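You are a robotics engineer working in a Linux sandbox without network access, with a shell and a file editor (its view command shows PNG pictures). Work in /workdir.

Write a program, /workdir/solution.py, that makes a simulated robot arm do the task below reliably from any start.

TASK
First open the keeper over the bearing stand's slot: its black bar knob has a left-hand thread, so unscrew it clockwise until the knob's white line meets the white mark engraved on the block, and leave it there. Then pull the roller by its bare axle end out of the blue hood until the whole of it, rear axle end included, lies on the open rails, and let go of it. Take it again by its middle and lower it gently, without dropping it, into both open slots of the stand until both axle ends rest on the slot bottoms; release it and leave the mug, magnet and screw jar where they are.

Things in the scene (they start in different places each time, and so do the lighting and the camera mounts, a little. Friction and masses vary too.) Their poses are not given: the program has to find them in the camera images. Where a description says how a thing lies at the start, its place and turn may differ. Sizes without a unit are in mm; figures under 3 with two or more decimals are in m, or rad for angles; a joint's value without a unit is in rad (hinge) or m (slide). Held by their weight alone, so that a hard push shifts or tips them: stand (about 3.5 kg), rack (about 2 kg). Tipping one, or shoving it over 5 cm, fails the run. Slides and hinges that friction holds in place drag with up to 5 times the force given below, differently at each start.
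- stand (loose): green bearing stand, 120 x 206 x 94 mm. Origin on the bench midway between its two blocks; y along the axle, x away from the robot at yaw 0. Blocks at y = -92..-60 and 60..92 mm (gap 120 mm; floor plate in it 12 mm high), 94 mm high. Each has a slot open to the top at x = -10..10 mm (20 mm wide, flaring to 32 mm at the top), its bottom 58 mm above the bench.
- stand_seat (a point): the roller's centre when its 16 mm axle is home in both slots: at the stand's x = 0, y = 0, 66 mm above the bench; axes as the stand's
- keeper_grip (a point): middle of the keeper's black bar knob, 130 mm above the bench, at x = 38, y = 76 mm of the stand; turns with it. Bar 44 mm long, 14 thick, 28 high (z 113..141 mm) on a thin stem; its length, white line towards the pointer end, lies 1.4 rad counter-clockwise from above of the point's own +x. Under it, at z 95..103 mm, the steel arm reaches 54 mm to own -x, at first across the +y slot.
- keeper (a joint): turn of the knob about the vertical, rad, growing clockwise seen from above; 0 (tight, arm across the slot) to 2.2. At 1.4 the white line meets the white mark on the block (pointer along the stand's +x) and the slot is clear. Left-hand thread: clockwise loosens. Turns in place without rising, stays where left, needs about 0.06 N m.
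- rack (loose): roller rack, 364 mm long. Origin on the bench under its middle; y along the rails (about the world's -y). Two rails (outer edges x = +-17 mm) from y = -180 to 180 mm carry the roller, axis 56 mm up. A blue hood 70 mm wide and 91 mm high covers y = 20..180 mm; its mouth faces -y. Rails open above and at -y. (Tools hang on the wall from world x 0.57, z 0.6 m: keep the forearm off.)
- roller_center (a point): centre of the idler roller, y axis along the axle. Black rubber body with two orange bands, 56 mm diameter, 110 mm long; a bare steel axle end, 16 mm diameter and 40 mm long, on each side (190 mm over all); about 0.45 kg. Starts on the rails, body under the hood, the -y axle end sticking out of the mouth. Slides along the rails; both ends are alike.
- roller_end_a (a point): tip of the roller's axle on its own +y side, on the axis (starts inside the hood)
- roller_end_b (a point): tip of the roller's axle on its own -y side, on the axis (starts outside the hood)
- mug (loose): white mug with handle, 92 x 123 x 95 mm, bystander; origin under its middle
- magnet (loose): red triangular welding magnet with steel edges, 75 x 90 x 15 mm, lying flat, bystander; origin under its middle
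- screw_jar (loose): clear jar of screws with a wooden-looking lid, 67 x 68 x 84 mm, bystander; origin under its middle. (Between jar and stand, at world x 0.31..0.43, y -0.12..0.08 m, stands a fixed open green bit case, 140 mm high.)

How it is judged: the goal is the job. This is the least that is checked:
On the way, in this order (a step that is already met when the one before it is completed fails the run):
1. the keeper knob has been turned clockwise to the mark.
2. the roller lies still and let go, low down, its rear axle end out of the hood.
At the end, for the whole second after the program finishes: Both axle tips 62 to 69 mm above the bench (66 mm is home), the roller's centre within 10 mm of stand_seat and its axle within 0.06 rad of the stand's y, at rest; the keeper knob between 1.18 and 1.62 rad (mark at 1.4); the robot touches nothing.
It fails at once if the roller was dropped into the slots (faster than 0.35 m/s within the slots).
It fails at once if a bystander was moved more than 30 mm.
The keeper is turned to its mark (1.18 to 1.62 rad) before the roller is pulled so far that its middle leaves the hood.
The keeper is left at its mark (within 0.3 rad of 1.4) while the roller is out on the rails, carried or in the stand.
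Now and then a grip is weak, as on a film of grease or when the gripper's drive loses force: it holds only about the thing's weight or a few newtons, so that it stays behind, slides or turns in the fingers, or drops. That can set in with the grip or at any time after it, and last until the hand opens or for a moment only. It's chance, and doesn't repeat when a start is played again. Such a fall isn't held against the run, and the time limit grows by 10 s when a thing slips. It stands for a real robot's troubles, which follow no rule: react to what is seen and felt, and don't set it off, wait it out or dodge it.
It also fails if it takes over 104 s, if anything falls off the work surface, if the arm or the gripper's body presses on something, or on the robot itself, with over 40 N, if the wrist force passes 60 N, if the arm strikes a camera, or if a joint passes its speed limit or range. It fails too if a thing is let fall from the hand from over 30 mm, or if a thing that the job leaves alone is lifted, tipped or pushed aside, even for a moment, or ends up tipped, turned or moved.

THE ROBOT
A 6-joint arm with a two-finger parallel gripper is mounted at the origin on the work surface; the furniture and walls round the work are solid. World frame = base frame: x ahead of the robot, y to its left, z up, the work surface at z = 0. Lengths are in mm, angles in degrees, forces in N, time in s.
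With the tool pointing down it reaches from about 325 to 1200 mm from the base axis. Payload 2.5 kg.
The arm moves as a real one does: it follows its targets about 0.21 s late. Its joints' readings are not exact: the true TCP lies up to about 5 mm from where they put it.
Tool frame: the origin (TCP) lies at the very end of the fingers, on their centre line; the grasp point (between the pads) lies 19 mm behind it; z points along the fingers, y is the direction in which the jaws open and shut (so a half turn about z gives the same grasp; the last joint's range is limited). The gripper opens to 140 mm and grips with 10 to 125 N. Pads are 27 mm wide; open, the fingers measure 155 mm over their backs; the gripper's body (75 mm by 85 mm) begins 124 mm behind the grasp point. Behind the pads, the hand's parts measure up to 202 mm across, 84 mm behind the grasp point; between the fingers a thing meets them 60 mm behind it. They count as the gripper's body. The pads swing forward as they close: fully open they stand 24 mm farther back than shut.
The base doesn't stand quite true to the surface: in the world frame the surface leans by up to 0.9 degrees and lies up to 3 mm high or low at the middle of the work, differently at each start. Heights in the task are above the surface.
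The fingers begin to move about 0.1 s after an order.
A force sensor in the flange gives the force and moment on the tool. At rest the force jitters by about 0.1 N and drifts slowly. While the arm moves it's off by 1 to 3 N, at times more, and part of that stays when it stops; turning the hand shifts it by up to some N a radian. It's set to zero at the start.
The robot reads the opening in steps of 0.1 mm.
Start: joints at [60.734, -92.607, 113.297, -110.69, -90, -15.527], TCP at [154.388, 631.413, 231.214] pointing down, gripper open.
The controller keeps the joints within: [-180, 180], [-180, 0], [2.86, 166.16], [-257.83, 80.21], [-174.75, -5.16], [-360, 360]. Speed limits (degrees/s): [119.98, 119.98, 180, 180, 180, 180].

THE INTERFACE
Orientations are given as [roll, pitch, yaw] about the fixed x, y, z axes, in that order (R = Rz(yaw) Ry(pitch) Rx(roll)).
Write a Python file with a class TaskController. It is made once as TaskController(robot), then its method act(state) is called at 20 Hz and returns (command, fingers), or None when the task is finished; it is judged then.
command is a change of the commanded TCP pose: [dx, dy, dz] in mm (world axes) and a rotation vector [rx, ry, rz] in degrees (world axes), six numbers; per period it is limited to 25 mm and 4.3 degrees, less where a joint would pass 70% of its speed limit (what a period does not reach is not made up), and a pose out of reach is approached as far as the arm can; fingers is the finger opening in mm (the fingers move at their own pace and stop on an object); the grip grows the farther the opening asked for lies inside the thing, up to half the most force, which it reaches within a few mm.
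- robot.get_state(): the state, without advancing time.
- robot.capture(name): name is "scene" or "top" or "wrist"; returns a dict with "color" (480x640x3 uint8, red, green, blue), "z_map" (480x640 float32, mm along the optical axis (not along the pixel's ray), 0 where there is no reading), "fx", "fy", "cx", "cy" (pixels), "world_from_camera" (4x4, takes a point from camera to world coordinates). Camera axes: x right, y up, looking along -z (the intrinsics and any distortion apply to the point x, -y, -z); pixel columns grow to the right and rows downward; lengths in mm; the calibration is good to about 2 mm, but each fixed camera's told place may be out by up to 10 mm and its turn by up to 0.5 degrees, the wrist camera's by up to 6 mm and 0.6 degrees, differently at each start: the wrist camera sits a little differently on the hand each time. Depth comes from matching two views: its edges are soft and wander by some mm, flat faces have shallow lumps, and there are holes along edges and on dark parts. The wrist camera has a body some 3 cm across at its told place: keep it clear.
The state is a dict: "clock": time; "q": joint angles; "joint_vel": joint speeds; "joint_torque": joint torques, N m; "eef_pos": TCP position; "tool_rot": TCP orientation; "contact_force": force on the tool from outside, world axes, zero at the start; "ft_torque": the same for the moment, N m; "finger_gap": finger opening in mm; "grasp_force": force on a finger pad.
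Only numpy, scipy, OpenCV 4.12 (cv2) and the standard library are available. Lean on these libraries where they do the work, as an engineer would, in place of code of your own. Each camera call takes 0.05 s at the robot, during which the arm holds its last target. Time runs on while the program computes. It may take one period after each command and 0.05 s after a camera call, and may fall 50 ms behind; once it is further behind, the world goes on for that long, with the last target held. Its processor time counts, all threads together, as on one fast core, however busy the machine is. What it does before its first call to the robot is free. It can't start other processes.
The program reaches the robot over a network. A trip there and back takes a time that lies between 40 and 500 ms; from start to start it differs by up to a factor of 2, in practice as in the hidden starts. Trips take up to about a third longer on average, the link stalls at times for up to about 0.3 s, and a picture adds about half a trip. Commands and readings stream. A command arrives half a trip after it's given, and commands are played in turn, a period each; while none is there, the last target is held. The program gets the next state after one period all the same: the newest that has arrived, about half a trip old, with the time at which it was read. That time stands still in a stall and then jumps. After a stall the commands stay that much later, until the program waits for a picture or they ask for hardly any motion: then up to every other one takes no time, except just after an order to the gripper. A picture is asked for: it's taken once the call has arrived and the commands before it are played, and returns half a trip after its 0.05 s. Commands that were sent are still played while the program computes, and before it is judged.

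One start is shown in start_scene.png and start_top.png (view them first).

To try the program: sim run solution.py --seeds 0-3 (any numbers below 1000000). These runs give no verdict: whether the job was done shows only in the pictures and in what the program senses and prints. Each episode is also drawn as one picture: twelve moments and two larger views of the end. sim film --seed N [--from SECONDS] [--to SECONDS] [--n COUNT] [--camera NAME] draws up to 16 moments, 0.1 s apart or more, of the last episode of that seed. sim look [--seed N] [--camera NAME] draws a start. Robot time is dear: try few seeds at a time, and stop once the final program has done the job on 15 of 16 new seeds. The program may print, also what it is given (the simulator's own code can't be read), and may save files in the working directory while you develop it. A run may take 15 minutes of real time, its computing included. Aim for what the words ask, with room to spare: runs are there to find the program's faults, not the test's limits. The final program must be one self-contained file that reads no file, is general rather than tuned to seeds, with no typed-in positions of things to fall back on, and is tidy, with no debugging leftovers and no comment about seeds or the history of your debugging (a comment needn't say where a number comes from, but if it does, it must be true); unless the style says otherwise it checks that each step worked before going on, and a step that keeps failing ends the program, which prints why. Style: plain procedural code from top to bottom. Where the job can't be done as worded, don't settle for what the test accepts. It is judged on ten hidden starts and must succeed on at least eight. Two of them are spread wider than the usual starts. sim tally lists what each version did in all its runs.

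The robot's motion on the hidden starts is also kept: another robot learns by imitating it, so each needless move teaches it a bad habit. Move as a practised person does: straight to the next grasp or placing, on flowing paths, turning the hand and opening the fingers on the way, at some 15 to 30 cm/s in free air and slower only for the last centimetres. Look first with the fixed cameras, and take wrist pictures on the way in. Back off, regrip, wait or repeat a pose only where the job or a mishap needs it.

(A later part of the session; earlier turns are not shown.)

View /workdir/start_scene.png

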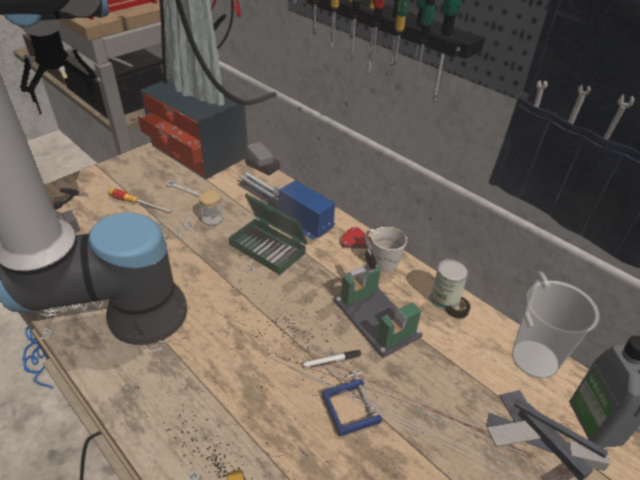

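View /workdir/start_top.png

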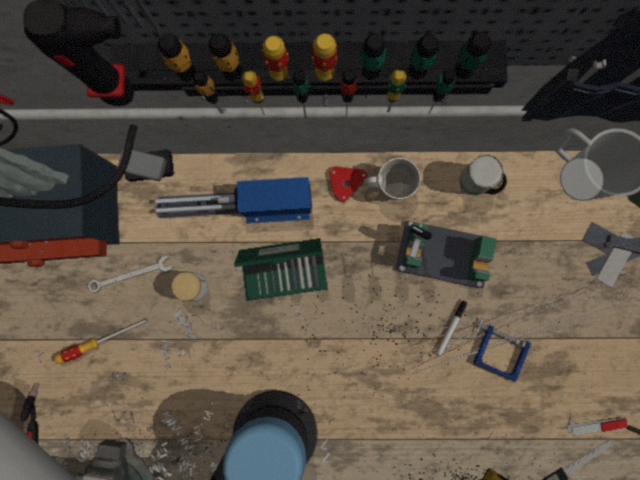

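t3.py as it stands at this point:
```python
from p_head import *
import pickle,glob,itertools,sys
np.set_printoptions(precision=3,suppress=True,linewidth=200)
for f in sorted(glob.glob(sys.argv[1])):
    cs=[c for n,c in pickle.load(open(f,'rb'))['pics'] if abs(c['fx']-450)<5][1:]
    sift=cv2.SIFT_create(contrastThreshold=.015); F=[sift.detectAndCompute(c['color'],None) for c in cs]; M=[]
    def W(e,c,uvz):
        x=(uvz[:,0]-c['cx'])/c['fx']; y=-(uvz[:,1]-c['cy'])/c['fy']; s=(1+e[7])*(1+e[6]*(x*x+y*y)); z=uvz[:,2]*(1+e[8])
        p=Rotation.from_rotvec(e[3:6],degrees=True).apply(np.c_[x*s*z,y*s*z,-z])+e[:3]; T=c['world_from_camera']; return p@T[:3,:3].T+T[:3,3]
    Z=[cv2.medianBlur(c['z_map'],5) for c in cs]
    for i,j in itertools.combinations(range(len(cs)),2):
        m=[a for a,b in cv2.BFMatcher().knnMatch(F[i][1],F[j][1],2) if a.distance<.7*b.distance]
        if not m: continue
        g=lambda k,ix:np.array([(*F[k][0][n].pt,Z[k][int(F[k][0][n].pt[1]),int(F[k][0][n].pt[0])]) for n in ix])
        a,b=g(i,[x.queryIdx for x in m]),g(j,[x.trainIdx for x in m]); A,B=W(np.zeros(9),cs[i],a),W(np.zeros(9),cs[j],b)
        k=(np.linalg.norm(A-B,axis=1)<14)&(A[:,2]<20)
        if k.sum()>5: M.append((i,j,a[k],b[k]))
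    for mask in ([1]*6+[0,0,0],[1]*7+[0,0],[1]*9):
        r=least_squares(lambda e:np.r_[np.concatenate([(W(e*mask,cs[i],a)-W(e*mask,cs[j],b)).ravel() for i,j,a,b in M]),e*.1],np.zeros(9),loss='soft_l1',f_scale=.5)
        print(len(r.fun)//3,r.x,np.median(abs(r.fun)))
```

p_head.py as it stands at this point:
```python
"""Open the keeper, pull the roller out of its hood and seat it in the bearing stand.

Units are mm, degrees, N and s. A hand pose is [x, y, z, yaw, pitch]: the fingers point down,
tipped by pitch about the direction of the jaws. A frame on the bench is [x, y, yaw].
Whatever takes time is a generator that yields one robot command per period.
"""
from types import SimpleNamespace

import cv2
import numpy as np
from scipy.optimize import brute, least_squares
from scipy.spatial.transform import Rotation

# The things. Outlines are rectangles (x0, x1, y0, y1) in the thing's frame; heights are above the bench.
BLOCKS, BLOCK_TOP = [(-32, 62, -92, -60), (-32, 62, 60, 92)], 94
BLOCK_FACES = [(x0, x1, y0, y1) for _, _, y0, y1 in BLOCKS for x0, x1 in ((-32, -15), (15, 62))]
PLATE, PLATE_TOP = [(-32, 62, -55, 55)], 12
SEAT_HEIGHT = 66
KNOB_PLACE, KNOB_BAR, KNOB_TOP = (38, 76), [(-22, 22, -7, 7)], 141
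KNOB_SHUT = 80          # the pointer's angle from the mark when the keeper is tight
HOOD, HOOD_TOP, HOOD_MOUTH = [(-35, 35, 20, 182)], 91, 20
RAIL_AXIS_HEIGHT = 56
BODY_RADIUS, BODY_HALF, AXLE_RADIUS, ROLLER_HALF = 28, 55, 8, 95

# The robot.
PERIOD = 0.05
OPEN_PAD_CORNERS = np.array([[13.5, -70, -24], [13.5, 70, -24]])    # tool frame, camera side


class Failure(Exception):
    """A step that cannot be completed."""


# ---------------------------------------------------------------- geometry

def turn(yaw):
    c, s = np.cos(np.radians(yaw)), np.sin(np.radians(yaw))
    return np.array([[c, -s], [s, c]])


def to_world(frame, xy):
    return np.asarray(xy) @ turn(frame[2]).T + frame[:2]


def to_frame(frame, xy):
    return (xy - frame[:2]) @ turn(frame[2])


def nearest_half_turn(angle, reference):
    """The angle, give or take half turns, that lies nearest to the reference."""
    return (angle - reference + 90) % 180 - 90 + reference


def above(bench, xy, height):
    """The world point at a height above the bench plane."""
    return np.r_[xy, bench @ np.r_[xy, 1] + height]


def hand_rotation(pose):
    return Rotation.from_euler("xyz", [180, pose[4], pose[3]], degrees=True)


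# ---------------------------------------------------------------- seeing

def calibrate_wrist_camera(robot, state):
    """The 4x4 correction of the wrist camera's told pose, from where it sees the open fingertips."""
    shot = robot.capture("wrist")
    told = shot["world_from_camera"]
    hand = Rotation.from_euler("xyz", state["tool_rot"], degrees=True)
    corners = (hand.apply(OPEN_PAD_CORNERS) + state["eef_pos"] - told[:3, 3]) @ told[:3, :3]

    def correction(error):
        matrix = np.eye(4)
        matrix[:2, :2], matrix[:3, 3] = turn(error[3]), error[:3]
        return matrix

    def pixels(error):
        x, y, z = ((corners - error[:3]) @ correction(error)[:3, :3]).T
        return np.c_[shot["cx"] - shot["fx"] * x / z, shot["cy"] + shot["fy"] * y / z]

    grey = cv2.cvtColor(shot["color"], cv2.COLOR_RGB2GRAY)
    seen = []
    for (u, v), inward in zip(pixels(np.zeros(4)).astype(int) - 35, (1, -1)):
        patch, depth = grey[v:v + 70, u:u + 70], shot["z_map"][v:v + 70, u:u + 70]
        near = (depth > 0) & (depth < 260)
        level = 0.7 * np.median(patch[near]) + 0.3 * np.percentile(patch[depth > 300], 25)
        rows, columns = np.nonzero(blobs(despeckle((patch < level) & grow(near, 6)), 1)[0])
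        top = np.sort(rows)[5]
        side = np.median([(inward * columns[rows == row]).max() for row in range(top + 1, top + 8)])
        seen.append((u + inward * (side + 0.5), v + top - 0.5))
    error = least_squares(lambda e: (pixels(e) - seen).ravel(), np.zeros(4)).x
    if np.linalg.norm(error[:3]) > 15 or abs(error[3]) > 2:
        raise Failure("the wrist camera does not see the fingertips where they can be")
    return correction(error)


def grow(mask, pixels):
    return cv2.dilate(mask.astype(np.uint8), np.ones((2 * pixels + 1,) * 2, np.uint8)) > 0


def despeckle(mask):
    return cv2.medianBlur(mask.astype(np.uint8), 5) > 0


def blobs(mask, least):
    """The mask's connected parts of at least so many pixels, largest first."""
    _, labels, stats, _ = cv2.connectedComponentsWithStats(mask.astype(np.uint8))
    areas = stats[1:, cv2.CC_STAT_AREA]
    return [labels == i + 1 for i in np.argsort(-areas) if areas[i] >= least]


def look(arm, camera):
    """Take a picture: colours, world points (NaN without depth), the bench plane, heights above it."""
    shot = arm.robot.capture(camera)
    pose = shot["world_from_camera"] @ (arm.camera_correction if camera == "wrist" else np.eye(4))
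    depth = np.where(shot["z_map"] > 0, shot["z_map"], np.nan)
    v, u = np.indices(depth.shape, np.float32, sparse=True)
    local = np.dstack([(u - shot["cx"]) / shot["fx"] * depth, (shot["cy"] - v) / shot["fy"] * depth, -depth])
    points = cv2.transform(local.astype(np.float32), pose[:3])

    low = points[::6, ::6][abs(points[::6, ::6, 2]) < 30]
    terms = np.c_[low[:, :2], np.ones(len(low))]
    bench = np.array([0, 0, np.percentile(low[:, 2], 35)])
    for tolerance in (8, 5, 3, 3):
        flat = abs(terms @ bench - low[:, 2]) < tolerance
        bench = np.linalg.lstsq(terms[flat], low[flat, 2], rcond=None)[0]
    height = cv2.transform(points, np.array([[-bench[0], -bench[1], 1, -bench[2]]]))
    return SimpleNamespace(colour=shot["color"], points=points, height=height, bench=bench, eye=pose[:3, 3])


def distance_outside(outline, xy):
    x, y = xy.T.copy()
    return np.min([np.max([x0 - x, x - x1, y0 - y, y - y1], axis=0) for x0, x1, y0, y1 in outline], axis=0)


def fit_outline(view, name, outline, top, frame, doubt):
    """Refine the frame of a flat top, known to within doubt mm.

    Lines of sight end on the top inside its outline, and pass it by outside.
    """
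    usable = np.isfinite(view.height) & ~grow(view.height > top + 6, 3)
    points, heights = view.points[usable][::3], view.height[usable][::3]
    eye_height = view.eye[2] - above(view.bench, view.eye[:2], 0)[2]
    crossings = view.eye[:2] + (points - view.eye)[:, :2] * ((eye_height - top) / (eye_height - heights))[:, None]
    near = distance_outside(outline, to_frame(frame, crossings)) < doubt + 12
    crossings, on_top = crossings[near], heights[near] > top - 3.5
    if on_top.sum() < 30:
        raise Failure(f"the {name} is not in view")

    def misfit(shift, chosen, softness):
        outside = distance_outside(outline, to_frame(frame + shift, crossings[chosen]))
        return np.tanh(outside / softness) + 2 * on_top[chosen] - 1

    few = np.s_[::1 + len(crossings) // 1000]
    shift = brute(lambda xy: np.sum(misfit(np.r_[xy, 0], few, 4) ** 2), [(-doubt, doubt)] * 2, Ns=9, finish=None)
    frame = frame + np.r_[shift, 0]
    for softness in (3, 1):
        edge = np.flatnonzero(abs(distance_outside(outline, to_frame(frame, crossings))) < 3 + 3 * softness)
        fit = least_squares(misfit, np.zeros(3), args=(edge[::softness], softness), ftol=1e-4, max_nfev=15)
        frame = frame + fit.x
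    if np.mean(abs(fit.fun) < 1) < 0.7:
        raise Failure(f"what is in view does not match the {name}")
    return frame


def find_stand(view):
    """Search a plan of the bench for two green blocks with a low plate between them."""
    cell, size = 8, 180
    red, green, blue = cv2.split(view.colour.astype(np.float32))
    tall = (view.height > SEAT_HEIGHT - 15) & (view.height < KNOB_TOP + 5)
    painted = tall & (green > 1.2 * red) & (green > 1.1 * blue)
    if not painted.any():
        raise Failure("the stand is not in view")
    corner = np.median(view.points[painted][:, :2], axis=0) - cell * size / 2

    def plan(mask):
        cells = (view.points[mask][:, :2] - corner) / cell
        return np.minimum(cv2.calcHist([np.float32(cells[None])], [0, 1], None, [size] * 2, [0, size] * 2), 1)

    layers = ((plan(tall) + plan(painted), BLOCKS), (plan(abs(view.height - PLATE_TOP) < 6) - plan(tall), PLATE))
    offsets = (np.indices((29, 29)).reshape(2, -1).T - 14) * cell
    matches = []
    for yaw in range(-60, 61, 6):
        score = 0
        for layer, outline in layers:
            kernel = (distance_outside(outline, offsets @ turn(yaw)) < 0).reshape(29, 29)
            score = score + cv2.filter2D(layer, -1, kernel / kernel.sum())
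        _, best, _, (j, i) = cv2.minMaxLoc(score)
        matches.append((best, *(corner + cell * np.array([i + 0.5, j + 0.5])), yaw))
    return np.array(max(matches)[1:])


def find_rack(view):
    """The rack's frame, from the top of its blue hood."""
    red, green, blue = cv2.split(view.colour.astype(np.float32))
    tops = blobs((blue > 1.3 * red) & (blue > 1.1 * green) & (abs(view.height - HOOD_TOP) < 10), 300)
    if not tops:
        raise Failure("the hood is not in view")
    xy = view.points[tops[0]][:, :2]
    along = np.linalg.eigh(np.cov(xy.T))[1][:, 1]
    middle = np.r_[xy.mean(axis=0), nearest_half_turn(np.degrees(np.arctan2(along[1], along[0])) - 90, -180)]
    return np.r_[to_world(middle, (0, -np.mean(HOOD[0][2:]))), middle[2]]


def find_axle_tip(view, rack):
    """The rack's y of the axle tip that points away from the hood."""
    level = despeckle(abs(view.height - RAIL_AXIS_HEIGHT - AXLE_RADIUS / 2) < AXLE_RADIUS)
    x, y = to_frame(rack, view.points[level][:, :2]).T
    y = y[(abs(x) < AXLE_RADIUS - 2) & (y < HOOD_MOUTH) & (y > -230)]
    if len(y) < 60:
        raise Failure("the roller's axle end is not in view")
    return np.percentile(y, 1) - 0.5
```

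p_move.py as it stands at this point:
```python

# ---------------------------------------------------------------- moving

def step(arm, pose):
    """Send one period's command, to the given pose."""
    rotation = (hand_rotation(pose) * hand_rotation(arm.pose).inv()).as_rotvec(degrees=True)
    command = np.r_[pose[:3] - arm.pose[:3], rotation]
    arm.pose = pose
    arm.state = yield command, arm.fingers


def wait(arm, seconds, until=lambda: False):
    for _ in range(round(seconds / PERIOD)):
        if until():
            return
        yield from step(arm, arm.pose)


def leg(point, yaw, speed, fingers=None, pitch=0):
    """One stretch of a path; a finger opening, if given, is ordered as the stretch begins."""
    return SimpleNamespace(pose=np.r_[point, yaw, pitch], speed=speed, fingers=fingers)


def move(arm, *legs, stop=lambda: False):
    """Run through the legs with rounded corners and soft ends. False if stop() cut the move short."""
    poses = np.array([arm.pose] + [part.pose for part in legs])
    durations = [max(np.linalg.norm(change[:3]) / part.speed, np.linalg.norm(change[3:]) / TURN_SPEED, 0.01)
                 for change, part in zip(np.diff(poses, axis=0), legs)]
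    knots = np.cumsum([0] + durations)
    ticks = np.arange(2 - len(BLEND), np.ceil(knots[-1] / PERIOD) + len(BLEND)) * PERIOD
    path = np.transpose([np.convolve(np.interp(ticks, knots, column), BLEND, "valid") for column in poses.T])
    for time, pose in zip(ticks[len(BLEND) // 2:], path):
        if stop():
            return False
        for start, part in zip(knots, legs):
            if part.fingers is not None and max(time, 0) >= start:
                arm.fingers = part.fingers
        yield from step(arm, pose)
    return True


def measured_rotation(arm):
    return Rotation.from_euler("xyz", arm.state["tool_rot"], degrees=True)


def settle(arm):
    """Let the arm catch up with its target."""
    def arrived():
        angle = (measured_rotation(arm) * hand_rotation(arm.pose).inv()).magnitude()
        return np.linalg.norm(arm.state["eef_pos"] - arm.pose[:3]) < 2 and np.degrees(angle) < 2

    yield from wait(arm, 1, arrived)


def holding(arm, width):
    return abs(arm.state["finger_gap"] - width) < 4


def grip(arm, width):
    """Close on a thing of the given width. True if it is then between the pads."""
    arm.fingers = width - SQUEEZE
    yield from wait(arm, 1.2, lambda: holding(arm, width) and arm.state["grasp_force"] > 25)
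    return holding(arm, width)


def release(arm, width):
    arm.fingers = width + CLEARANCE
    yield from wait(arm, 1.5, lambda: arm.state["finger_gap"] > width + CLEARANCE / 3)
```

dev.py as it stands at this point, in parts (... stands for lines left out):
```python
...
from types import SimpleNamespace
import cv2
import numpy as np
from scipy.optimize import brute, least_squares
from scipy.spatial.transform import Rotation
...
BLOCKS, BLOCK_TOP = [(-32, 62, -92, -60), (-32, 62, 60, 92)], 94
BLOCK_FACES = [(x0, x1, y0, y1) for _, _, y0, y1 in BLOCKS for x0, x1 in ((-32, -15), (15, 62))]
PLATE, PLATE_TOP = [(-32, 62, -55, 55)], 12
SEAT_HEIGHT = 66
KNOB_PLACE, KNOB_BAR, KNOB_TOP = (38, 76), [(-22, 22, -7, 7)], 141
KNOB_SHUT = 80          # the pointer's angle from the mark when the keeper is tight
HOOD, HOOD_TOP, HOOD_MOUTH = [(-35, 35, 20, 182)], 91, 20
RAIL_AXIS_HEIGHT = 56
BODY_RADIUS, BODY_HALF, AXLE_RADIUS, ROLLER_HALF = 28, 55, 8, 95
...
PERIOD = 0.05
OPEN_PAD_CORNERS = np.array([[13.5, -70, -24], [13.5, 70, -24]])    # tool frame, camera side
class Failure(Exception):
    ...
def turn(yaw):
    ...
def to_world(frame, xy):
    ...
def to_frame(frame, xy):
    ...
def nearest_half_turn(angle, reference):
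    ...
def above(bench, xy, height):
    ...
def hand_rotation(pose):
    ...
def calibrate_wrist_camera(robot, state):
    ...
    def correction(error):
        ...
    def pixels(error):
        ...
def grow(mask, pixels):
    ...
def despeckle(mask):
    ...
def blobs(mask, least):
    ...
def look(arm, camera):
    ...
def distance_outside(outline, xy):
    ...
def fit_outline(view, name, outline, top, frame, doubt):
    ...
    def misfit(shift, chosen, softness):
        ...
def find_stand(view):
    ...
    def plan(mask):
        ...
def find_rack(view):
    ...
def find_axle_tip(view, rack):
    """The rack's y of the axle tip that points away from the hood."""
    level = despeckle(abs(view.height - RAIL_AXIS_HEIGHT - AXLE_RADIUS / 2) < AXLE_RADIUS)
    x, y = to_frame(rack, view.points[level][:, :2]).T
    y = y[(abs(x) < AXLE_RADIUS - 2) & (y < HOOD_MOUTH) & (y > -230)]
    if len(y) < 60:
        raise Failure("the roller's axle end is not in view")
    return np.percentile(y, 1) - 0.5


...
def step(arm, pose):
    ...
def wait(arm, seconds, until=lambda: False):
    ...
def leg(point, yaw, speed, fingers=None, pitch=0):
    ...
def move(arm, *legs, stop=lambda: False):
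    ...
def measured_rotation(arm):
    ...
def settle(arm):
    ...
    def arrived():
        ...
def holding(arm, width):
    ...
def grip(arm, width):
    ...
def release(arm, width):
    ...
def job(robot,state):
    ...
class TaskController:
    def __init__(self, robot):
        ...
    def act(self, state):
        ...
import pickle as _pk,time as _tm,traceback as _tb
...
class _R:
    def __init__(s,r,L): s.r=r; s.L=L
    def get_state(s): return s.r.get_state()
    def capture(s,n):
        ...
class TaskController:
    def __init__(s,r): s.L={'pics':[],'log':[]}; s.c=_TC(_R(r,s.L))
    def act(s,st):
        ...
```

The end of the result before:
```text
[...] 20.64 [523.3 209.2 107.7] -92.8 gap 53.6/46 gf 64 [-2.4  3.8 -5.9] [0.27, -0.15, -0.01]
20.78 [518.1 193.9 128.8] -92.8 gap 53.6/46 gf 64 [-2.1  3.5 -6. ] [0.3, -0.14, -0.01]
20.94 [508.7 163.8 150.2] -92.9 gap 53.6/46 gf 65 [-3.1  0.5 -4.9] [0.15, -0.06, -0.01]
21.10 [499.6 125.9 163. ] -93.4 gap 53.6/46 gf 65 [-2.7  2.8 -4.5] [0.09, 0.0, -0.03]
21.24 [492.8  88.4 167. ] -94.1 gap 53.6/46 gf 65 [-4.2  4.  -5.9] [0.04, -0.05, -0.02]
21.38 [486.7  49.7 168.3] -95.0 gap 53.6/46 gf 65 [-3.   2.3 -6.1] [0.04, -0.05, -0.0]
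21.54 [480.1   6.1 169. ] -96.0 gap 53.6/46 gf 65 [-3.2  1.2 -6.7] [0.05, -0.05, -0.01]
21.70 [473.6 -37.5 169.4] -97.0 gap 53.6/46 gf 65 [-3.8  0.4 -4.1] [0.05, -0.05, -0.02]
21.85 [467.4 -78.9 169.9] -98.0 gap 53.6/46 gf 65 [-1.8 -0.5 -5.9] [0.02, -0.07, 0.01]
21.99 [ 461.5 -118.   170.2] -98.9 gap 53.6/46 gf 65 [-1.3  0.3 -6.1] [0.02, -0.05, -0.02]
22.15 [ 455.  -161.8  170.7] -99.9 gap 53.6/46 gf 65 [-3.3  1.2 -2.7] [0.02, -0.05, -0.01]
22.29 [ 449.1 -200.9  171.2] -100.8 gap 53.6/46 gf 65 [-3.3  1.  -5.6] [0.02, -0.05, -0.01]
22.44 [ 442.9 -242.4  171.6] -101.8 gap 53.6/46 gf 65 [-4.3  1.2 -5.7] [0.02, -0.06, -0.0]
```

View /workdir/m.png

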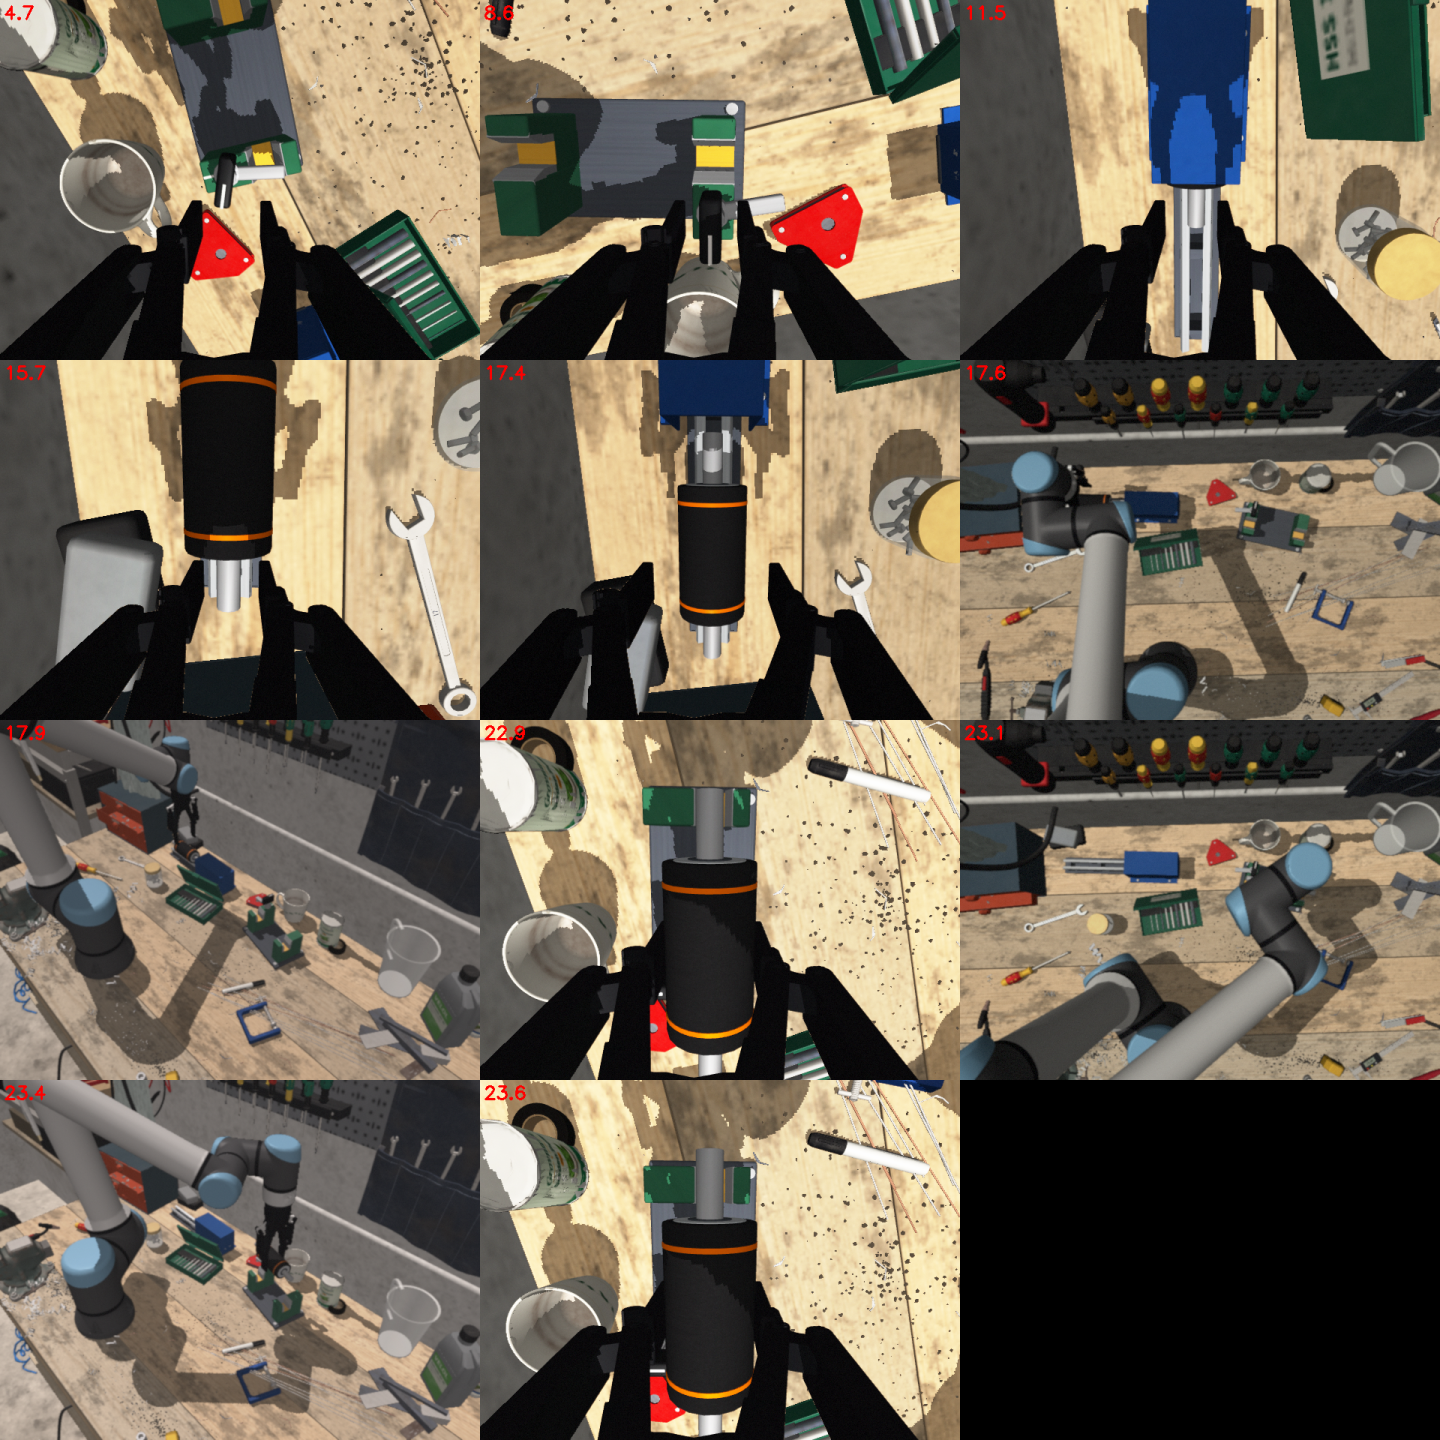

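```bash
cd /workdir; python3 - <<'E'
s=open('p_head.py').read()
s=s.replace('''KNOB_SHUT = 80          # the pointer's angle from the mark when the keeper is tight
''','''KNOB_SHUT = 70                      # about the pointer's angle from the mark while the keeper is shut
''')
s=s.replace('''BODY_RADIUS, BODY_HALF, AXLE_RADIUS, ROLLER_HALF = 28, 55, 8, 95
''','''BODY_RADIUS, AXLE_RADIUS = 28, 8
BAND_PLACE, BODY_HALF, ROLLER_HALF = 42, 55, 95     # along the axle, from the roller's centre
KNOB_WIDTH, AXLE_WIDTH, BODY_WIDTH = 14, 2 * AXLE_RADIUS, 2 * BODY_RADIUS
''').replace("RAIL_AXIS_HEIGHT = 56","RAIL_AXIS_HEIGHT, RAIL_END = 56, -180")
s=s.replace('''# tool frame, camera side
''','''# tool frame, camera side
FAST, BRISK, SLOW, GENTLE, CREEP = 280, 160, 70, 30, 2.5            # mm/s
TURN_SPEED = 72                     # degrees/s
BLEND = np.hanning(11)[1:-1] / 5    # smoothing window for paths; sums to 1
SQUEEZE, CLEARANCE = 12, 22         # finger opening inside and outside a thing's width
BODY_DEPTH = 26                     # fingertips below the roller's axis
CRUISE = 170                        # fingertip height that clears the knob and the bit case
CRUISE_MAX_X = 505                  # keeps the wrist off the tools on the wall at that height
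NEAREST_REACH, SWING_RADIUS = 325, 420
TRIES = 4
''')
s=s.replace('''    """The 4x4 correction of the wrist camera's told pose, from where it sees the open fingertips."""''','''    """The camera's true pose and the hand's, as 4x4 matrices in the wrist camera's told frame.

    The true pose follows from where the camera sees the tips of the open fingers.
    """''')
s=s.replace('''    told = shot["world_from_camera"]
    hand = Rotation.from_euler("xyz", state["tool_rot"], degrees=True)
    corners = (hand.apply(OPEN_PAD_CORNERS) + state["eef_pos"] - told[:3, 3]) @ told[:3, :3]
''','''    hand = np.eye(4)
    hand[:3, :3], hand[:3, 3] = measured_rotation(state).as_matrix(), state["eef_pos"]
    hand = np.linalg.inv(shot["world_from_camera"]) @ hand
    corners = OPEN_PAD_CORNERS @ hand[:3, :3].T + hand[:3, 3]
''').replace("    return correction(error)\n","    return correction(error), hand\n")
s=s.replace('''pose[3]], degrees=True)
''','''pose[3]], degrees=True)


def measured_rotation(state):
    return Rotation.from_euler("xyz", state["tool_rot"], degrees=True)


def hand_angles(axis):
    """The yaw and pitch of a hand whose pads run along the axis, with its camera to the world's -y."""
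    x, y, z = axis if axis[1] < 0 else -axis
    return np.degrees([np.arctan2(y, x), np.arctan2(-z, np.hypot(x, y))])
''',1)
s=s.replace('''    return SimpleNamespace(colour=shot["color"], points=points, height=height, bench=bench, eye=pose[:3, 3])''','''    hand = shot["world_from_camera"] @ arm.hand_in_camera if camera == "wrist" else None
    return SimpleNamespace(colour=shot["color"], points=points, height=height, bench=bench, eye=pose[:3, 3], hand=hand)''')
s=s.replace("top, frame, doubt):","top, frame, doubt, keep_yaw=False):")
s=s.replace("to_frame(frame + shift, crossings[chosen])","to_frame(frame + np.r_[shift, 0][:3], crossings[chosen])").replace("misfit(np.r_[xy, 0], few, 4)","misfit(xy, few, 4)")
s=s.replace("fit = least_squares(misfit, np.zeros(3), args=(edge[::softness], softness), ftol=1e-4, max_nfev=15)\n        frame = frame + fit.x","start = np.zeros(2 if keep_yaw else 3)\n        fit = least_squares(misfit, start, args=(edge[::softness], softness), ftol=1e-4, max_nfev=15)\n        frame = frame + np.r_[fit.x, 0][:3]")
# helpers first
a=s.index("def grow("); b=s.index("def look("); h=s[a:b]; s=s[:a]+s[b:]
s=s.replace("def calibrate_wrist_camera",h+"def calibrate_wrist_camera")
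s=s.replace("from types","from itertools import combinations\nfrom types")
s+='''
def find_knob(view, stand):
    """The knob's frame, with x along its white line."""
    centre = to_world(stand, KNOB_PLACE)
    top = ~grow(abs(view.height - KNOB_TOP) > 5, 2) & np.isfinite(view.height)
    offsets, grey = view.points[top][:, :2] - centre, view.colour[top].min(axis=1)
    inside = np.linalg.norm(offsets, axis=1) < 17
    if inside.sum() < 50:
        raise Failure("the knob is not in view")
    x, y = np.median(offsets[inside & (grey >= np.percentile(grey[inside], 93))], axis=0)
    return fit_outline(view, "knob", KNOB_BAR, KNOB_TOP, np.r_[centre, np.degrees(np.arctan2(y, x))], 3)


def roller_coordinates(centre, axis, points):
    """The points' places along the axis and their distances from it."""
    along = (points - centre) @ axis
    return along, np.linalg.norm(points - centre - np.outer(along, axis), axis=1)


def fit_roller(view, bands, rubber):
    """Fit the roller to the points of two bands and to dark points. None if they don't make one."""
    first, second = (np.median(band, axis=0) for band in bands)
    axis = (first - second) / np.linalg.norm(first - second)
    sideways = np.cross(axis, view.eye - first)
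    sideways /= np.linalg.norm(sideways)
    outward = np.cross(sideways, axis)
    centre = (first + second) / 2 - 0.85 * BODY_RADIUS * outward
    along, radius = roller_coordinates(centre, axis, rubber)
    body = rubber[(abs(along) < BODY_HALF - 6) & (abs(radius - BODY_RADIUS) < 12) & ((rubber - centre) @ outward > 10)]
    stripes = np.vstack(bands)
    if len(body) < 2 * len(stripes):
        return None
    body, stripes = body[::1 + len(body) // 1000], stripes[::1 + len(stripes) // 200]

    def placed(change):
        tipped = axis + (change[3] * sideways + change[4] * outward) / BAND_PLACE
        return centre + change[:3], tipped / np.linalg.norm(tipped)

    def misfit(change):
        return np.r_[roller_coordinates(*placed(change), body)[1] - BODY_RADIUS,
                     (abs(roller_coordinates(*placed(change), stripes)[0]) - BAND_PLACE) / 2]

    fit = least_squares(misfit, np.zeros(5), loss="soft_l1", ftol=1e-4, max_nfev=20)
    centre, axis = placed(fit.x)
    error = np.mean(abs(fit.fun))
    return SimpleNamespace(centre=centre, axis=axis, error=error, view=view) if error < 3 else None


def find_roller(view):
    """The roller, known by its two orange bands on black; None if it is not in view."""
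    hsv = cv2.cvtColor(view.colour, cv2.COLOR_RGB2HSV)
    raised = (view.height > 20) & (view.height < 260)
    background = cv2.morphologyEx(cv2.blur(hsv[..., 2], (3, 3)), cv2.MORPH_OPEN, np.ones((17, 17), np.uint8))
    orange = (cv2.inRange(hsv, (6, 150, 45), (24, 255, 255)) > 0) & (background < 0.5 * hsv[..., 2]) & raised
    rubber = view.points[raised & (hsv[..., 2] < 80)]
    bands = [view.points[blob & orange] for blob in blobs(grow(orange, 1), 35)[:16]]
    middles = [np.median(band, axis=0) for band in bands]
    fits = [fit_roller(view, (bands[i], bands[j]), rubber) for i, j in combinations(range(len(bands)), 2)
            if abs(np.linalg.norm(middles[i] - middles[j]) - 2 * BAND_PLACE) < 10]
    return min(filter(None, fits), key=lambda roller: roller.error, default=None)

'''
m=open('p_move.py').read()
m=m.replace('''def measured_rotation(arm):
    return Rotation.from_euler("xyz", arm.state["tool_rot"], degrees=True)


''','').replace("measured_rotation(arm)","measured_rotation(arm.state)")
m=m.replace('return abs(arm.state["finger_gap"] - width) < 4','"""Whether the fingers stand as they do on a thing of this width; the pads give by a few mm."""\n    return -7 < arm.state["finger_gap"] - width < 3')
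m=m.replace('''    arm.fingers = width + CLEARANCE
    yield from wait(arm, 1.5, lambda: arm.state["finger_gap"] > width + CLEARANCE / 3)''','''    width = max(width, arm.state["finger_gap"])
    arm.fingers = width + CLEARANCE
    yield from wait(arm, 1.5, lambda: arm.state["finger_gap"] > width + 2)''')
m+='''
def cruise_point(xy):
    return np.array([min(xy[0], CRUISE_MAX_X), xy[1], CRUISE])


def swing_point(start, end):
    """The middle of a long move, pushed out to keep away from the robot's base."""
    middle = (start + end) / 2
    middle[:2] *= max(1, SWING_RADIUS / np.linalg.norm(middle[:2]))
    return middle


def straight_up(arm, z):
    return leg(np.r_[arm.pose[:2], max(z, arm.pose[2])], arm.pose[3], BRISK, pitch=arm.pose[4])


# ---------------------------------------------------------------- the job

def open_keeper(arm, stand):
    """Turn the knob clockwise to its mark. Returns the stand's frame as seen from close by."""
    hover, yaw = np.r_[to_world(stand, KNOB_PLACE), CRUISE + 5], stand[2] + KNOB_SHUT - 180
    yield from move(arm, leg(swing_point(arm.pose[:3], hover), (arm.pose[3] + yaw) / 2, FAST, KNOB_WIDTH + 36),
                    leg(hover, yaw, FAST))
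    for attempt in range(TRIES + 1):
        view = look(arm, "wrist")
        stand = fit_outline(view, "stand", BLOCK_FACES, BLOCK_TOP, stand, 10 if attempt else 32)
        knob = find_knob(view, stand)
        to_go = nearest_half_turn(knob[2] - stand[2], 20)
        print(f"The knob is {to_go:.1f} degrees from its mark.")
        if abs(to_go) < 6:
            return stand
        if attempt == TRIES:
            raise Failure("the knob does not turn to its mark")

        at_mark = stand[2] - 180
        grasp = above(view.bench, knob[:2], KNOB_TOP - 24)
        entry = np.r_[knob[:2], min(arm.pose[2], grasp[2] + 32)]
        yield from move(arm, leg(entry, at_mark + to_go, BRISK), leg(grasp, at_mark + to_go, SLOW))
        if (yield from grip(arm, KNOB_WIDTH)):
            yield from move(arm, leg(grasp, at_mark, SLOW), stop=lambda: not holding(arm, KNOB_WIDTH))
            yield from settle(arm)
        yield from release(arm, KNOB_WIDTH)


def pull_out_roller(arm, rack):
    """Draw the roller onto the open rails and let go. Returns it, seen from above its middle."""
    yaw = rack[2] + 90
    yield from move(arm, straight_up(arm, CRUISE), leg(cruise_point(to_world(rack, (0, 70))), yaw, FAST, 50),
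                    leg(np.r_[rack[:2], HOOD_TOP + 34], yaw, FAST))
    for attempt in range(TRIES + 1):
        view = look(arm, "wrist")
        rack = fit_outline(view, "hood", HOOD, HOOD_TOP, rack, 32, keep_yaw=attempt > 0)
        roller = find_roller(view) if attempt else None
        tip = to_frame(rack, roller.centre[:2])[1] - ROLLER_HALF if roller else find_axle_tip(view, rack)
        clear = HOOD_MOUTH - tip - 2 * ROLLER_HALF
        print(f"The rear axle end is {abs(clear):.1f} mm {'out of' if clear > 0 else 'inside'} the hood.")
        if roller and clear > 5:
            return roller
        if attempt == TRIES:
            raise Failure("the roller does not come out of the hood")

        def on_rails(y, height):
            return above(view.bench, to_world(rack, (0, y)), height)

        yaw, low = rack[2] + 90, RAIL_AXIS_HEIGHT - 14
        hold = min(tip + 18, HOOD_MOUTH - 20)
        yield from move(arm, leg(on_rails(hold, HOOD_TOP + 10), yaw, BRISK, AXLE_WIDTH + CLEARANCE),
                        leg(on_rails(hold, low + 25), yaw, BRISK), leg(on_rails(hold, low), yaw, SLOW))
        pulled = yield from grip(arm, AXLE_WIDTH)
        if pulled:
            pulled = yield from move(arm, leg(on_rails(hold + RAIL_END - tip, low), yaw, BRISK),
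                                     stop=lambda: not holding(arm, AXLE_WIDTH))
            yield from settle(arm)
        yield from release(arm, AXLE_WIDTH)

        # On to the roller's middle or, after a slip, back to the axle end left behind.
        here = to_frame(rack, arm.pose[:2])[1]
        target = RAIL_END + ROLLER_HALF if pulled else min(here + 70, hold)
        yield from move(arm, leg(on_rails(here, HOOD_TOP + (0 if pulled else 20)), yaw, BRISK),
                        leg(on_rails(target, HOOD_TOP + 20), yaw, BRISK, BODY_WIDTH + CLEARANCE if pulled else 50))


def pick_up_roller(arm, roller):
    """Grip the roller by its middle, as deep as the things beside it allow."""
    yaw, pitch = hand_angles(roller.axis)
    hand = hand_rotation(np.r_[roller.centre, yaw, pitch]).as_matrix()
    points = roller.view.points[::2, ::2][np.isfinite(roller.view.height[::2, ::2])]
    along, across, down = ((points - roller.centre) @ hand).T
    beside = (abs(along) < 16) & (abs(abs(across) - 43) < 6) & (down > -BODY_RADIUS)
    room = np.percentile(down[beside], 15) if beside.sum() > 40 else BODY_RADIUS
    depth = min(BODY_DEPTH, room - 3)
    if depth < 8 or abs(pitch) > 35:
        raise Failure("the roller lies where the fingers cannot get round it")
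    entry, near, grasp = (roller.centre + hand[:, 2] * reach for reach in (-BODY_RADIUS - 10, depth - 25, depth))
    yield from move(arm, leg(entry, yaw, BRISK, BODY_WIDTH + CLEARANCE, pitch),
                    leg(near, yaw, BRISK, pitch=pitch), leg(grasp, yaw, SLOW, pitch=pitch))
    arm.unloaded = np.mean(arm.vertical_forces)
    return (yield from grip(arm, BODY_WIDTH))


def carry_roller(arm, stand):
    """Lift the roller, carry it over the knob and down to just above the stand's blocks."""
    yaw, over = stand[2] - 90, np.r_[stand[:2], CRUISE]
    way = over[:2] - arm.pose[:2]
    legs = [straight_up(arm, CRUISE)]
    if arm.from_rails:
        onward = cruise_point(arm.pose[:2] + 80 * way / np.linalg.norm(way))
        legs = [straight_up(arm, arm.pose[2] + 80), leg(onward, arm.pose[3], FAST)]
    elif np.linalg.norm(way) > 200:
        legs.append(leg(swing_point(legs[0].pose[:3], over), (arm.pose[3] + yaw) / 2, FAST))
    legs += [leg(over, yaw, FAST), leg(np.r_[stand[:2], BLOCK_TOP + 18], yaw, BRISK)]
    return (yield from move(arm, *legs, stop=lambda: not holding(arm, BODY_WIDTH)))


def lower_roller(arm, stand):
    """Line the roller up with the slots as it lies in the hand, and lower it until they bear it."""
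    def lost_or_borne(margin):
        return not holding(arm, BODY_WIDTH) or arm.state["contact_force"][2] > arm.unloaded + margin

    for _ in range(TRIES):
        view = look(arm, "wrist")
        roller = find_roller(view)
        if not roller:
            return
        in_hand = (roller.centre - view.hand[:3, 3]) @ view.hand[:3, :3]
        if in_hand[2] > 0:
            return
        stand = fit_outline(view, "stand", BLOCK_FACES, BLOCK_TOP, stand, 8, keep_yaw=True)
        seat = above(view.bench, stand[:2], SEAT_HEIGHT)
        slots = above(view.bench, to_world(stand, (0, 1)), SEAT_HEIGHT) - seat
        yaw, pitch = hand_angles(view.hand[:3, 0]) + hand_angles(slots) - hand_angles(roller.axis)
        if abs(pitch) > 25:
            raise Failure("the roller has turned too far in the fingers")
        home = seat - hand_rotation(np.r_[seat, yaw, pitch]).apply(in_hand)

        start = arm.pose[2]
        drop = max(start - home[2], 15)
        legs = [leg(home + (0, 0, height), yaw, speed, pitch=pitch)
                for height, speed in ((0.85 * drop, SLOW), (10, SLOW), (0.5, GENTLE))]
        if (yield from move(arm, *legs, stop=lambda: lost_or_borne(4))):
            yield from move(arm, leg(home - (0, 0, 5), yaw, CREEP, pitch=pitch), stop=lambda: lost_or_borne(0))
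        yield from step(arm, np.r_[arm.pose[:2], min(arm.state["eef_pos"][2], arm.pose[2] + 15), arm.pose[3:]])
        if not holding(arm, BODY_WIDTH) or abs(arm.pose[2] - home[2]) < 3:
            return
        print("The roller did not come to rest at the slot bottoms; looking again.")
        yield from move(arm, straight_up(arm, min(start, arm.pose[2] + 25)))
    raise Failure("the roller does not go down into the slots")


def is_seated(roller, stand):
    x, y = to_frame(stand, roller.centre[:2])
    tips = [roller.centre + side * ROLLER_HALF * roller.axis for side in (-1, 1)]
    heights = np.array([tip[2] - above(roller.view.bench, tip[:2], 0)[2] for tip in tips])
    skew = hand_angles(roller.axis)[0] + 90 - stand[2]
    print(f"The roller lies at x = {x:.1f}, y = {y:.1f} mm of the stand, {skew:.1f} degrees askew, "
          f"its tips {heights[0]:.1f} and {heights[1]:.1f} mm high.")
    return np.hypot(x, y) < 8 and abs(skew) < 3 and max(abs(heights - SEAT_HEIGHT)) < 4


def track_down_roller(arm, roller, lookouts):
    """Get the hand over a roller that has got away, and see it at rest from there.

    While the arm hides it from the fixed cameras, the hand goes to the farther of the lookouts.
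    """
    for _ in range(2 * TRIES):
        roller = roller or find_roller(look(arm, "top")) or find_roller(look(arm, "scene"))
        if not roller:
            aside = max(lookouts, key=lambda xy: np.linalg.norm(xy - arm.pose[:2]))
            yield from move(arm, straight_up(arm, CRUISE), leg(cruise_point(aside), arm.pose[3], FAST))
            roller = find_roller(look(arm, "wrist"))
            continue
        if np.linalg.norm(roller.centre[:2]) < NEAREST_REACH:
            raise Failure("the roller has rolled out of reach")
        hover = np.r_[roller.centre[:2], max(CRUISE - 10, roller.centre[2] + 50)]
        yield from move(arm, straight_up(arm, hover[2]), leg(hover, hand_angles(roller.axis)[0], FAST))
        before, roller = roller, find_roller(look(arm, "wrist"))
        if roller and np.linalg.norm(roller.centre - before.centre) < 3:
            return roller
    raise Failure("the roller cannot be found at rest")


def seat_roller(arm, roller, stand):
    """Take the roller from the rails to the slots, picking it up again if it gets away."""
    lookouts = (roller.centre[:2], stand[:2])
    for attempt in range(TRIES):
        if (yield from pick_up_roller(arm, roller)) and (yield from carry_roller(arm, stand, attempt == 0)):
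            yield from lower_roller(arm, stand)
        yield from release(arm, BODY_WIDTH)
        yield from move(arm, straight_up(arm, BLOCK_TOP + 30))
        roller = find_roller(look(arm, "wrist"))
        if roller and is_seated(roller, stand):
            return
        print("The roller is not in its seat; going after it.")
        roller = yield from track_down_roller(arm, roller, lookouts)
        if is_seated(roller, stand):
            return
    raise Failure("the roller keeps getting away")


def do_job(robot, state):
    correction, hand_in_camera = calibrate_wrist_camera(robot, state)
    arm = SimpleNamespace(robot=robot, state=state, camera_correction=correction, hand_in_camera=hand_in_camera,
                          pose=np.r_[state["eef_pos"], state["tool_rot"][2], 0], fingers=state["finger_gap"],
                          vertical_forces=deque(maxlen=10), unloaded=0)
    view = look(arm, "top")
    stand, rack = find_stand(view), find_rack(view)
    stand = yield from open_keeper(arm, stand)
    roller = yield from pull_out_roller(arm, rack)
    yield from seat_roller(arm, roller, stand)
    print("Done.")


class TaskController:
    def __init__(self, robot):
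        cv2.setNumThreads(1)
        self.robot, self.job = robot, None

    def act(self, state):
        try:
            if self.job is None:
                self.job = do_job(self.robot, state)
                return next(self.job)
            return self.job.send(state)
        except StopIteration:
            return None
        except Failure as reason:
            print(f"Stopped: {reason}.")
            return None
'''
m=m.replace("if arm.from_rails:","if from_rails:").replace("def carry_roller(arm, stand):","def carry_roller(arm, stand, from_rails):")
m=m.replace("    arm.state = yield command, arm.fingers\n","    arm.state = yield command, arm.fingers\n    arm.vertical_forces.append(arm.state[\"contact_force\"][2])\n")
s=s.replace("from itertools","from collections import deque\nfrom itertools")
open('solution.py','w').write(s+m)
E
cat > t4.py <<'E'
from solution import *
import pickle,glob,time,sys
np.set_printoptions(precision=2,suppress=True,linewidth=200); cv2.setNumThreads(1)
class R:
    def capture(s,n): return s.c
r=R(); L=pickle.load(open(sys.argv[1],'rb')); P=L['pics']
r.c=P[0][1]; a,b=calibrate_wrist_camera(r,r.c['st']); arm=SimpleNamespace(robot=r,camera_correction=a,hand_in_camera=b); print(a[:3,3],np.degrees(a[1,0]))
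for i,(n,c) in enumerate(P[1:]):
    r.c=c; v=look(arm,n); t=time.process_time(); ro=find_roller(v); print(n,c['st']['clock'],f'{time.process_time()-t:.3f}',ro and (ro.centre,hand_angles(ro.axis),ro.error,ro.centre[2]-above(v.bench,ro.centre[:2],0)[2],np.degrees(v.bench[:2])))
    if i==0: s=find_stand(v)
    if i in(1,2): s=fit_outline(v,'s',BLOCK_FACES,94,s,30); print('   ',s,find_knob(v,s))
    if ro and n=='wrist':
        hsv=cv2.cvtColor(v.colour,cv2.COLOR_RGB2HSV); t,rad=roller_coordinates(ro.centre,ro.axis,v.points[cv2.inRange(hsv,(6,150,45),(24,255,255))>0]); k=(abs(rad-28)<2)&(abs(t)<55)
        print('    band',np.median(abs(t[k])),'in hand',(ro.centre-v.hand[:3,3])@v.hand[:3,:3],ro.axis@v.hand[:3,:3]*57.3)
        if np.linalg.norm(ro.centre[:2]-s[:2])<30: print('    ',fit_outline(v,'s',BLOCK_FACES,94,s,8,True))
    if n=='top' and i: 
        k=np.linalg.norm(v.points[...,:2]-c['st']['eef_pos'][:2],axis=2)<25; print('    wrist top',np.median(v.height[k])-c['st']['eef_pos'][2])
E
python3 t4.py data/run_88366_31361.pkl; python3 t3.py data/run_88366_31361.pkl
```

```text
[-0.93  3.98  1.63] 0.42105661085285506
top 0.4667 0.007 None
wrist 4.725 0.005 None
    [ 427.65 -339.2   -14.02] [ 481.86 -276.11   57.43]
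wrist 8.6333 0.005 None
    [ 427.95 -338.63  -14.26] [ 482.49 -276.07  -13.61]
wrist 11.525 0.005 None
wrist 15.6833 0.019 (array([526.2 , 211.81,  61.6 ]), array([-92.93,   0.78]), np.float64(0.4572358841255497), np.float64(55.68233525767659), array([-0.01,  0.88]))
    band 41.45694669575623 in hand [ 78.91  -1.29 -11.64] [57.29  0.13  0.78]
wrist 17.3667 0.020 (array([525.48, 211.76,  62.08]), array([-92.88,   1.12]), np.float64(0.4802554286624266), np.float64(55.5840602712462), array([0.05, 0.85]))
    band 41.51361109186564 in hand [ 6.82 -0.51 49.22] [57.29  0.08  1.12]
top 17.65 0.005 None
    wrist top 407.03198475790407
scene 17.8833 0.004 None
wrist 22.9083 0.013 (array([ 429.49, -326.59,  198.82]), array([-103.53,    0.99]), np.float64(0.7289305886671553), np.float64(197.96700235727675), array([0.24, 0.68]))
    band 41.42219743084979 in hand [  2.34   0.04 -26.35] [57.29 -0.17  0.96]
     [ 427.72 -339.77  -14.26]
top 23.15 0.004 None
    wrist top 411.3616650339523
scene 23.4 0.004 None
wrist 23.6167 0.013 (array([ 426.82, -341.06,  198.8 ]), array([-104.02,    0.96]), np.float64(0.7977540461393339), np.float64(197.99155532523037), array([0.24, 0.67]))
    band 41.437917398278486 in hand [  2.32   0.05 -26.32] [57.29 -0.    0.91]
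     [ 427.76 -340.07  -14.26]
2426 [   0.065   46.007 -188.368    0.124    0.259    0.324    0.       0.       0.   ] 0.24133603735370457
2426 [  0.087  16.459 -57.677   0.136   0.254   0.398   0.003   0.      0.   ] 0.24390558822265973
2426 [ 0.129  4.203 -4.61   0.169  0.26   0.404  0.     0.003 -0.001] 0.23216898087514437
```

```bash
cd /workdir; sed -i 's/return np.percentile(y, 1) - 0.5/return np.percentile(y, 2)/' solution.py; cat solution.py logger.py > dev.py; sim run dev.py --seeds 2-5
```

```text
seed 2: ran (27.22 s, 0.19 s of it while the program computed)
  peaks (forces smoothed over 0.04 s; joint_speed as a share of its limit): {'wrist_N': 23.93, 'joint_speed': 0.4}
  printed:
    The knob is 69.1 degrees from its mark.
    The knob is 0.4 degrees from its mark.
    The rear axle end is 143.1 mm inside the hood.
    The rear axle end is 8.9 mm out of the hood.
    The roller lies at x = -0.1, y = -1.0 mm of the stand, 0.2 degrees askew, its tips 65.8 and 65.4 mm high.
    Done.
    /workdir/data/run_88679_31361.pkl 25.5083
seed 3: ran (27.23 s, 0.27 s of it while the program computed)
  peaks (forces smoothed over 0.04 s; joint_speed as a share of its limit): {'wrist_N': 18.06, 'joint_speed': 0.4}
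  printed:
    The knob is 76.7 degrees from its mark.
    The knob is 0.5 degrees from its mark.
    The rear axle end is 141.7 mm inside the hood.
    The rear axle end is 10.2 mm out of the hood.
    The roller lies at x = 0.3, y = -0.6 mm of the stand, -0.3 degrees askew, its tips 65.6 and 65.8 mm high.
    Done.
    /workdir/data/run_88674_31089.pkl 25.55
seed 4: ran (35.8 s, 0.2 s of it while the program computed)
  peaks (forces smoothed over 0.04 s; joint_speed as a share of its limit): {'wrist_N': 22.04, 'joint_speed': 0.4}
  printed:
    The knob is 68.7 degrees from its mark.
    The knob is -0.6 degrees from its mark.
    The rear axle end is 147.3 mm inside the hood.
    The rear axle end is 138.9 mm inside the hood.
    The rear axle end is 10.6 mm out of the hood.
    The roller lies at x = -5.0, y = 592.9 mm of the stand, 19.5 degrees askew, its tips 55.9 and 56.3 mm high.
    The roller is not in its seat; going after it.
    The roller lies at x = -5.4, y = 593.1 mm of the stand, 19.8 degrees askew, its tips 56.0 and 56.3 mm high.
    The roller lies at x = -0.0, y = -0.3 mm of the stand, -0.3 degrees askew, its tips 66.1 and 66.2 mm high.
    Done.
    /workdir/data/run_88726_34298.pkl 33.8417
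seed 5: ran (27.45 s, 0.19 s of it while the program computed)
  peaks (forces smoothed over 0.04 s; joint_speed as a share of its limit): {'wrist_N': 20.6, 'joint_speed': 0.4}
  printed:
    The knob is 75.6 degrees from its mark.
    The knob is 0.4 degrees from its mark.
    The rear axle end is 145.6 mm inside the hood.
    The rear axle end is 9.1 mm out of the hood.
    The roller lies at x = 1.1, y = -1.6 mm of the stand, 0.1 degrees askew, its tips 65.5 and 65.4 mm high.
    Done.
    /workdir/data/run_88677_30671.pkl 25.7667
seed 2 drawn, picture: /workdir/pics/film_9_2.png
seed 3 drawn, picture: /workdir/pics/film_9_3.png
seed 4 drawn, picture: /workdir/pics/film_9_4.png
seed 5 drawn, picture: /workdir/pics/film_9_5.png
4 run
```

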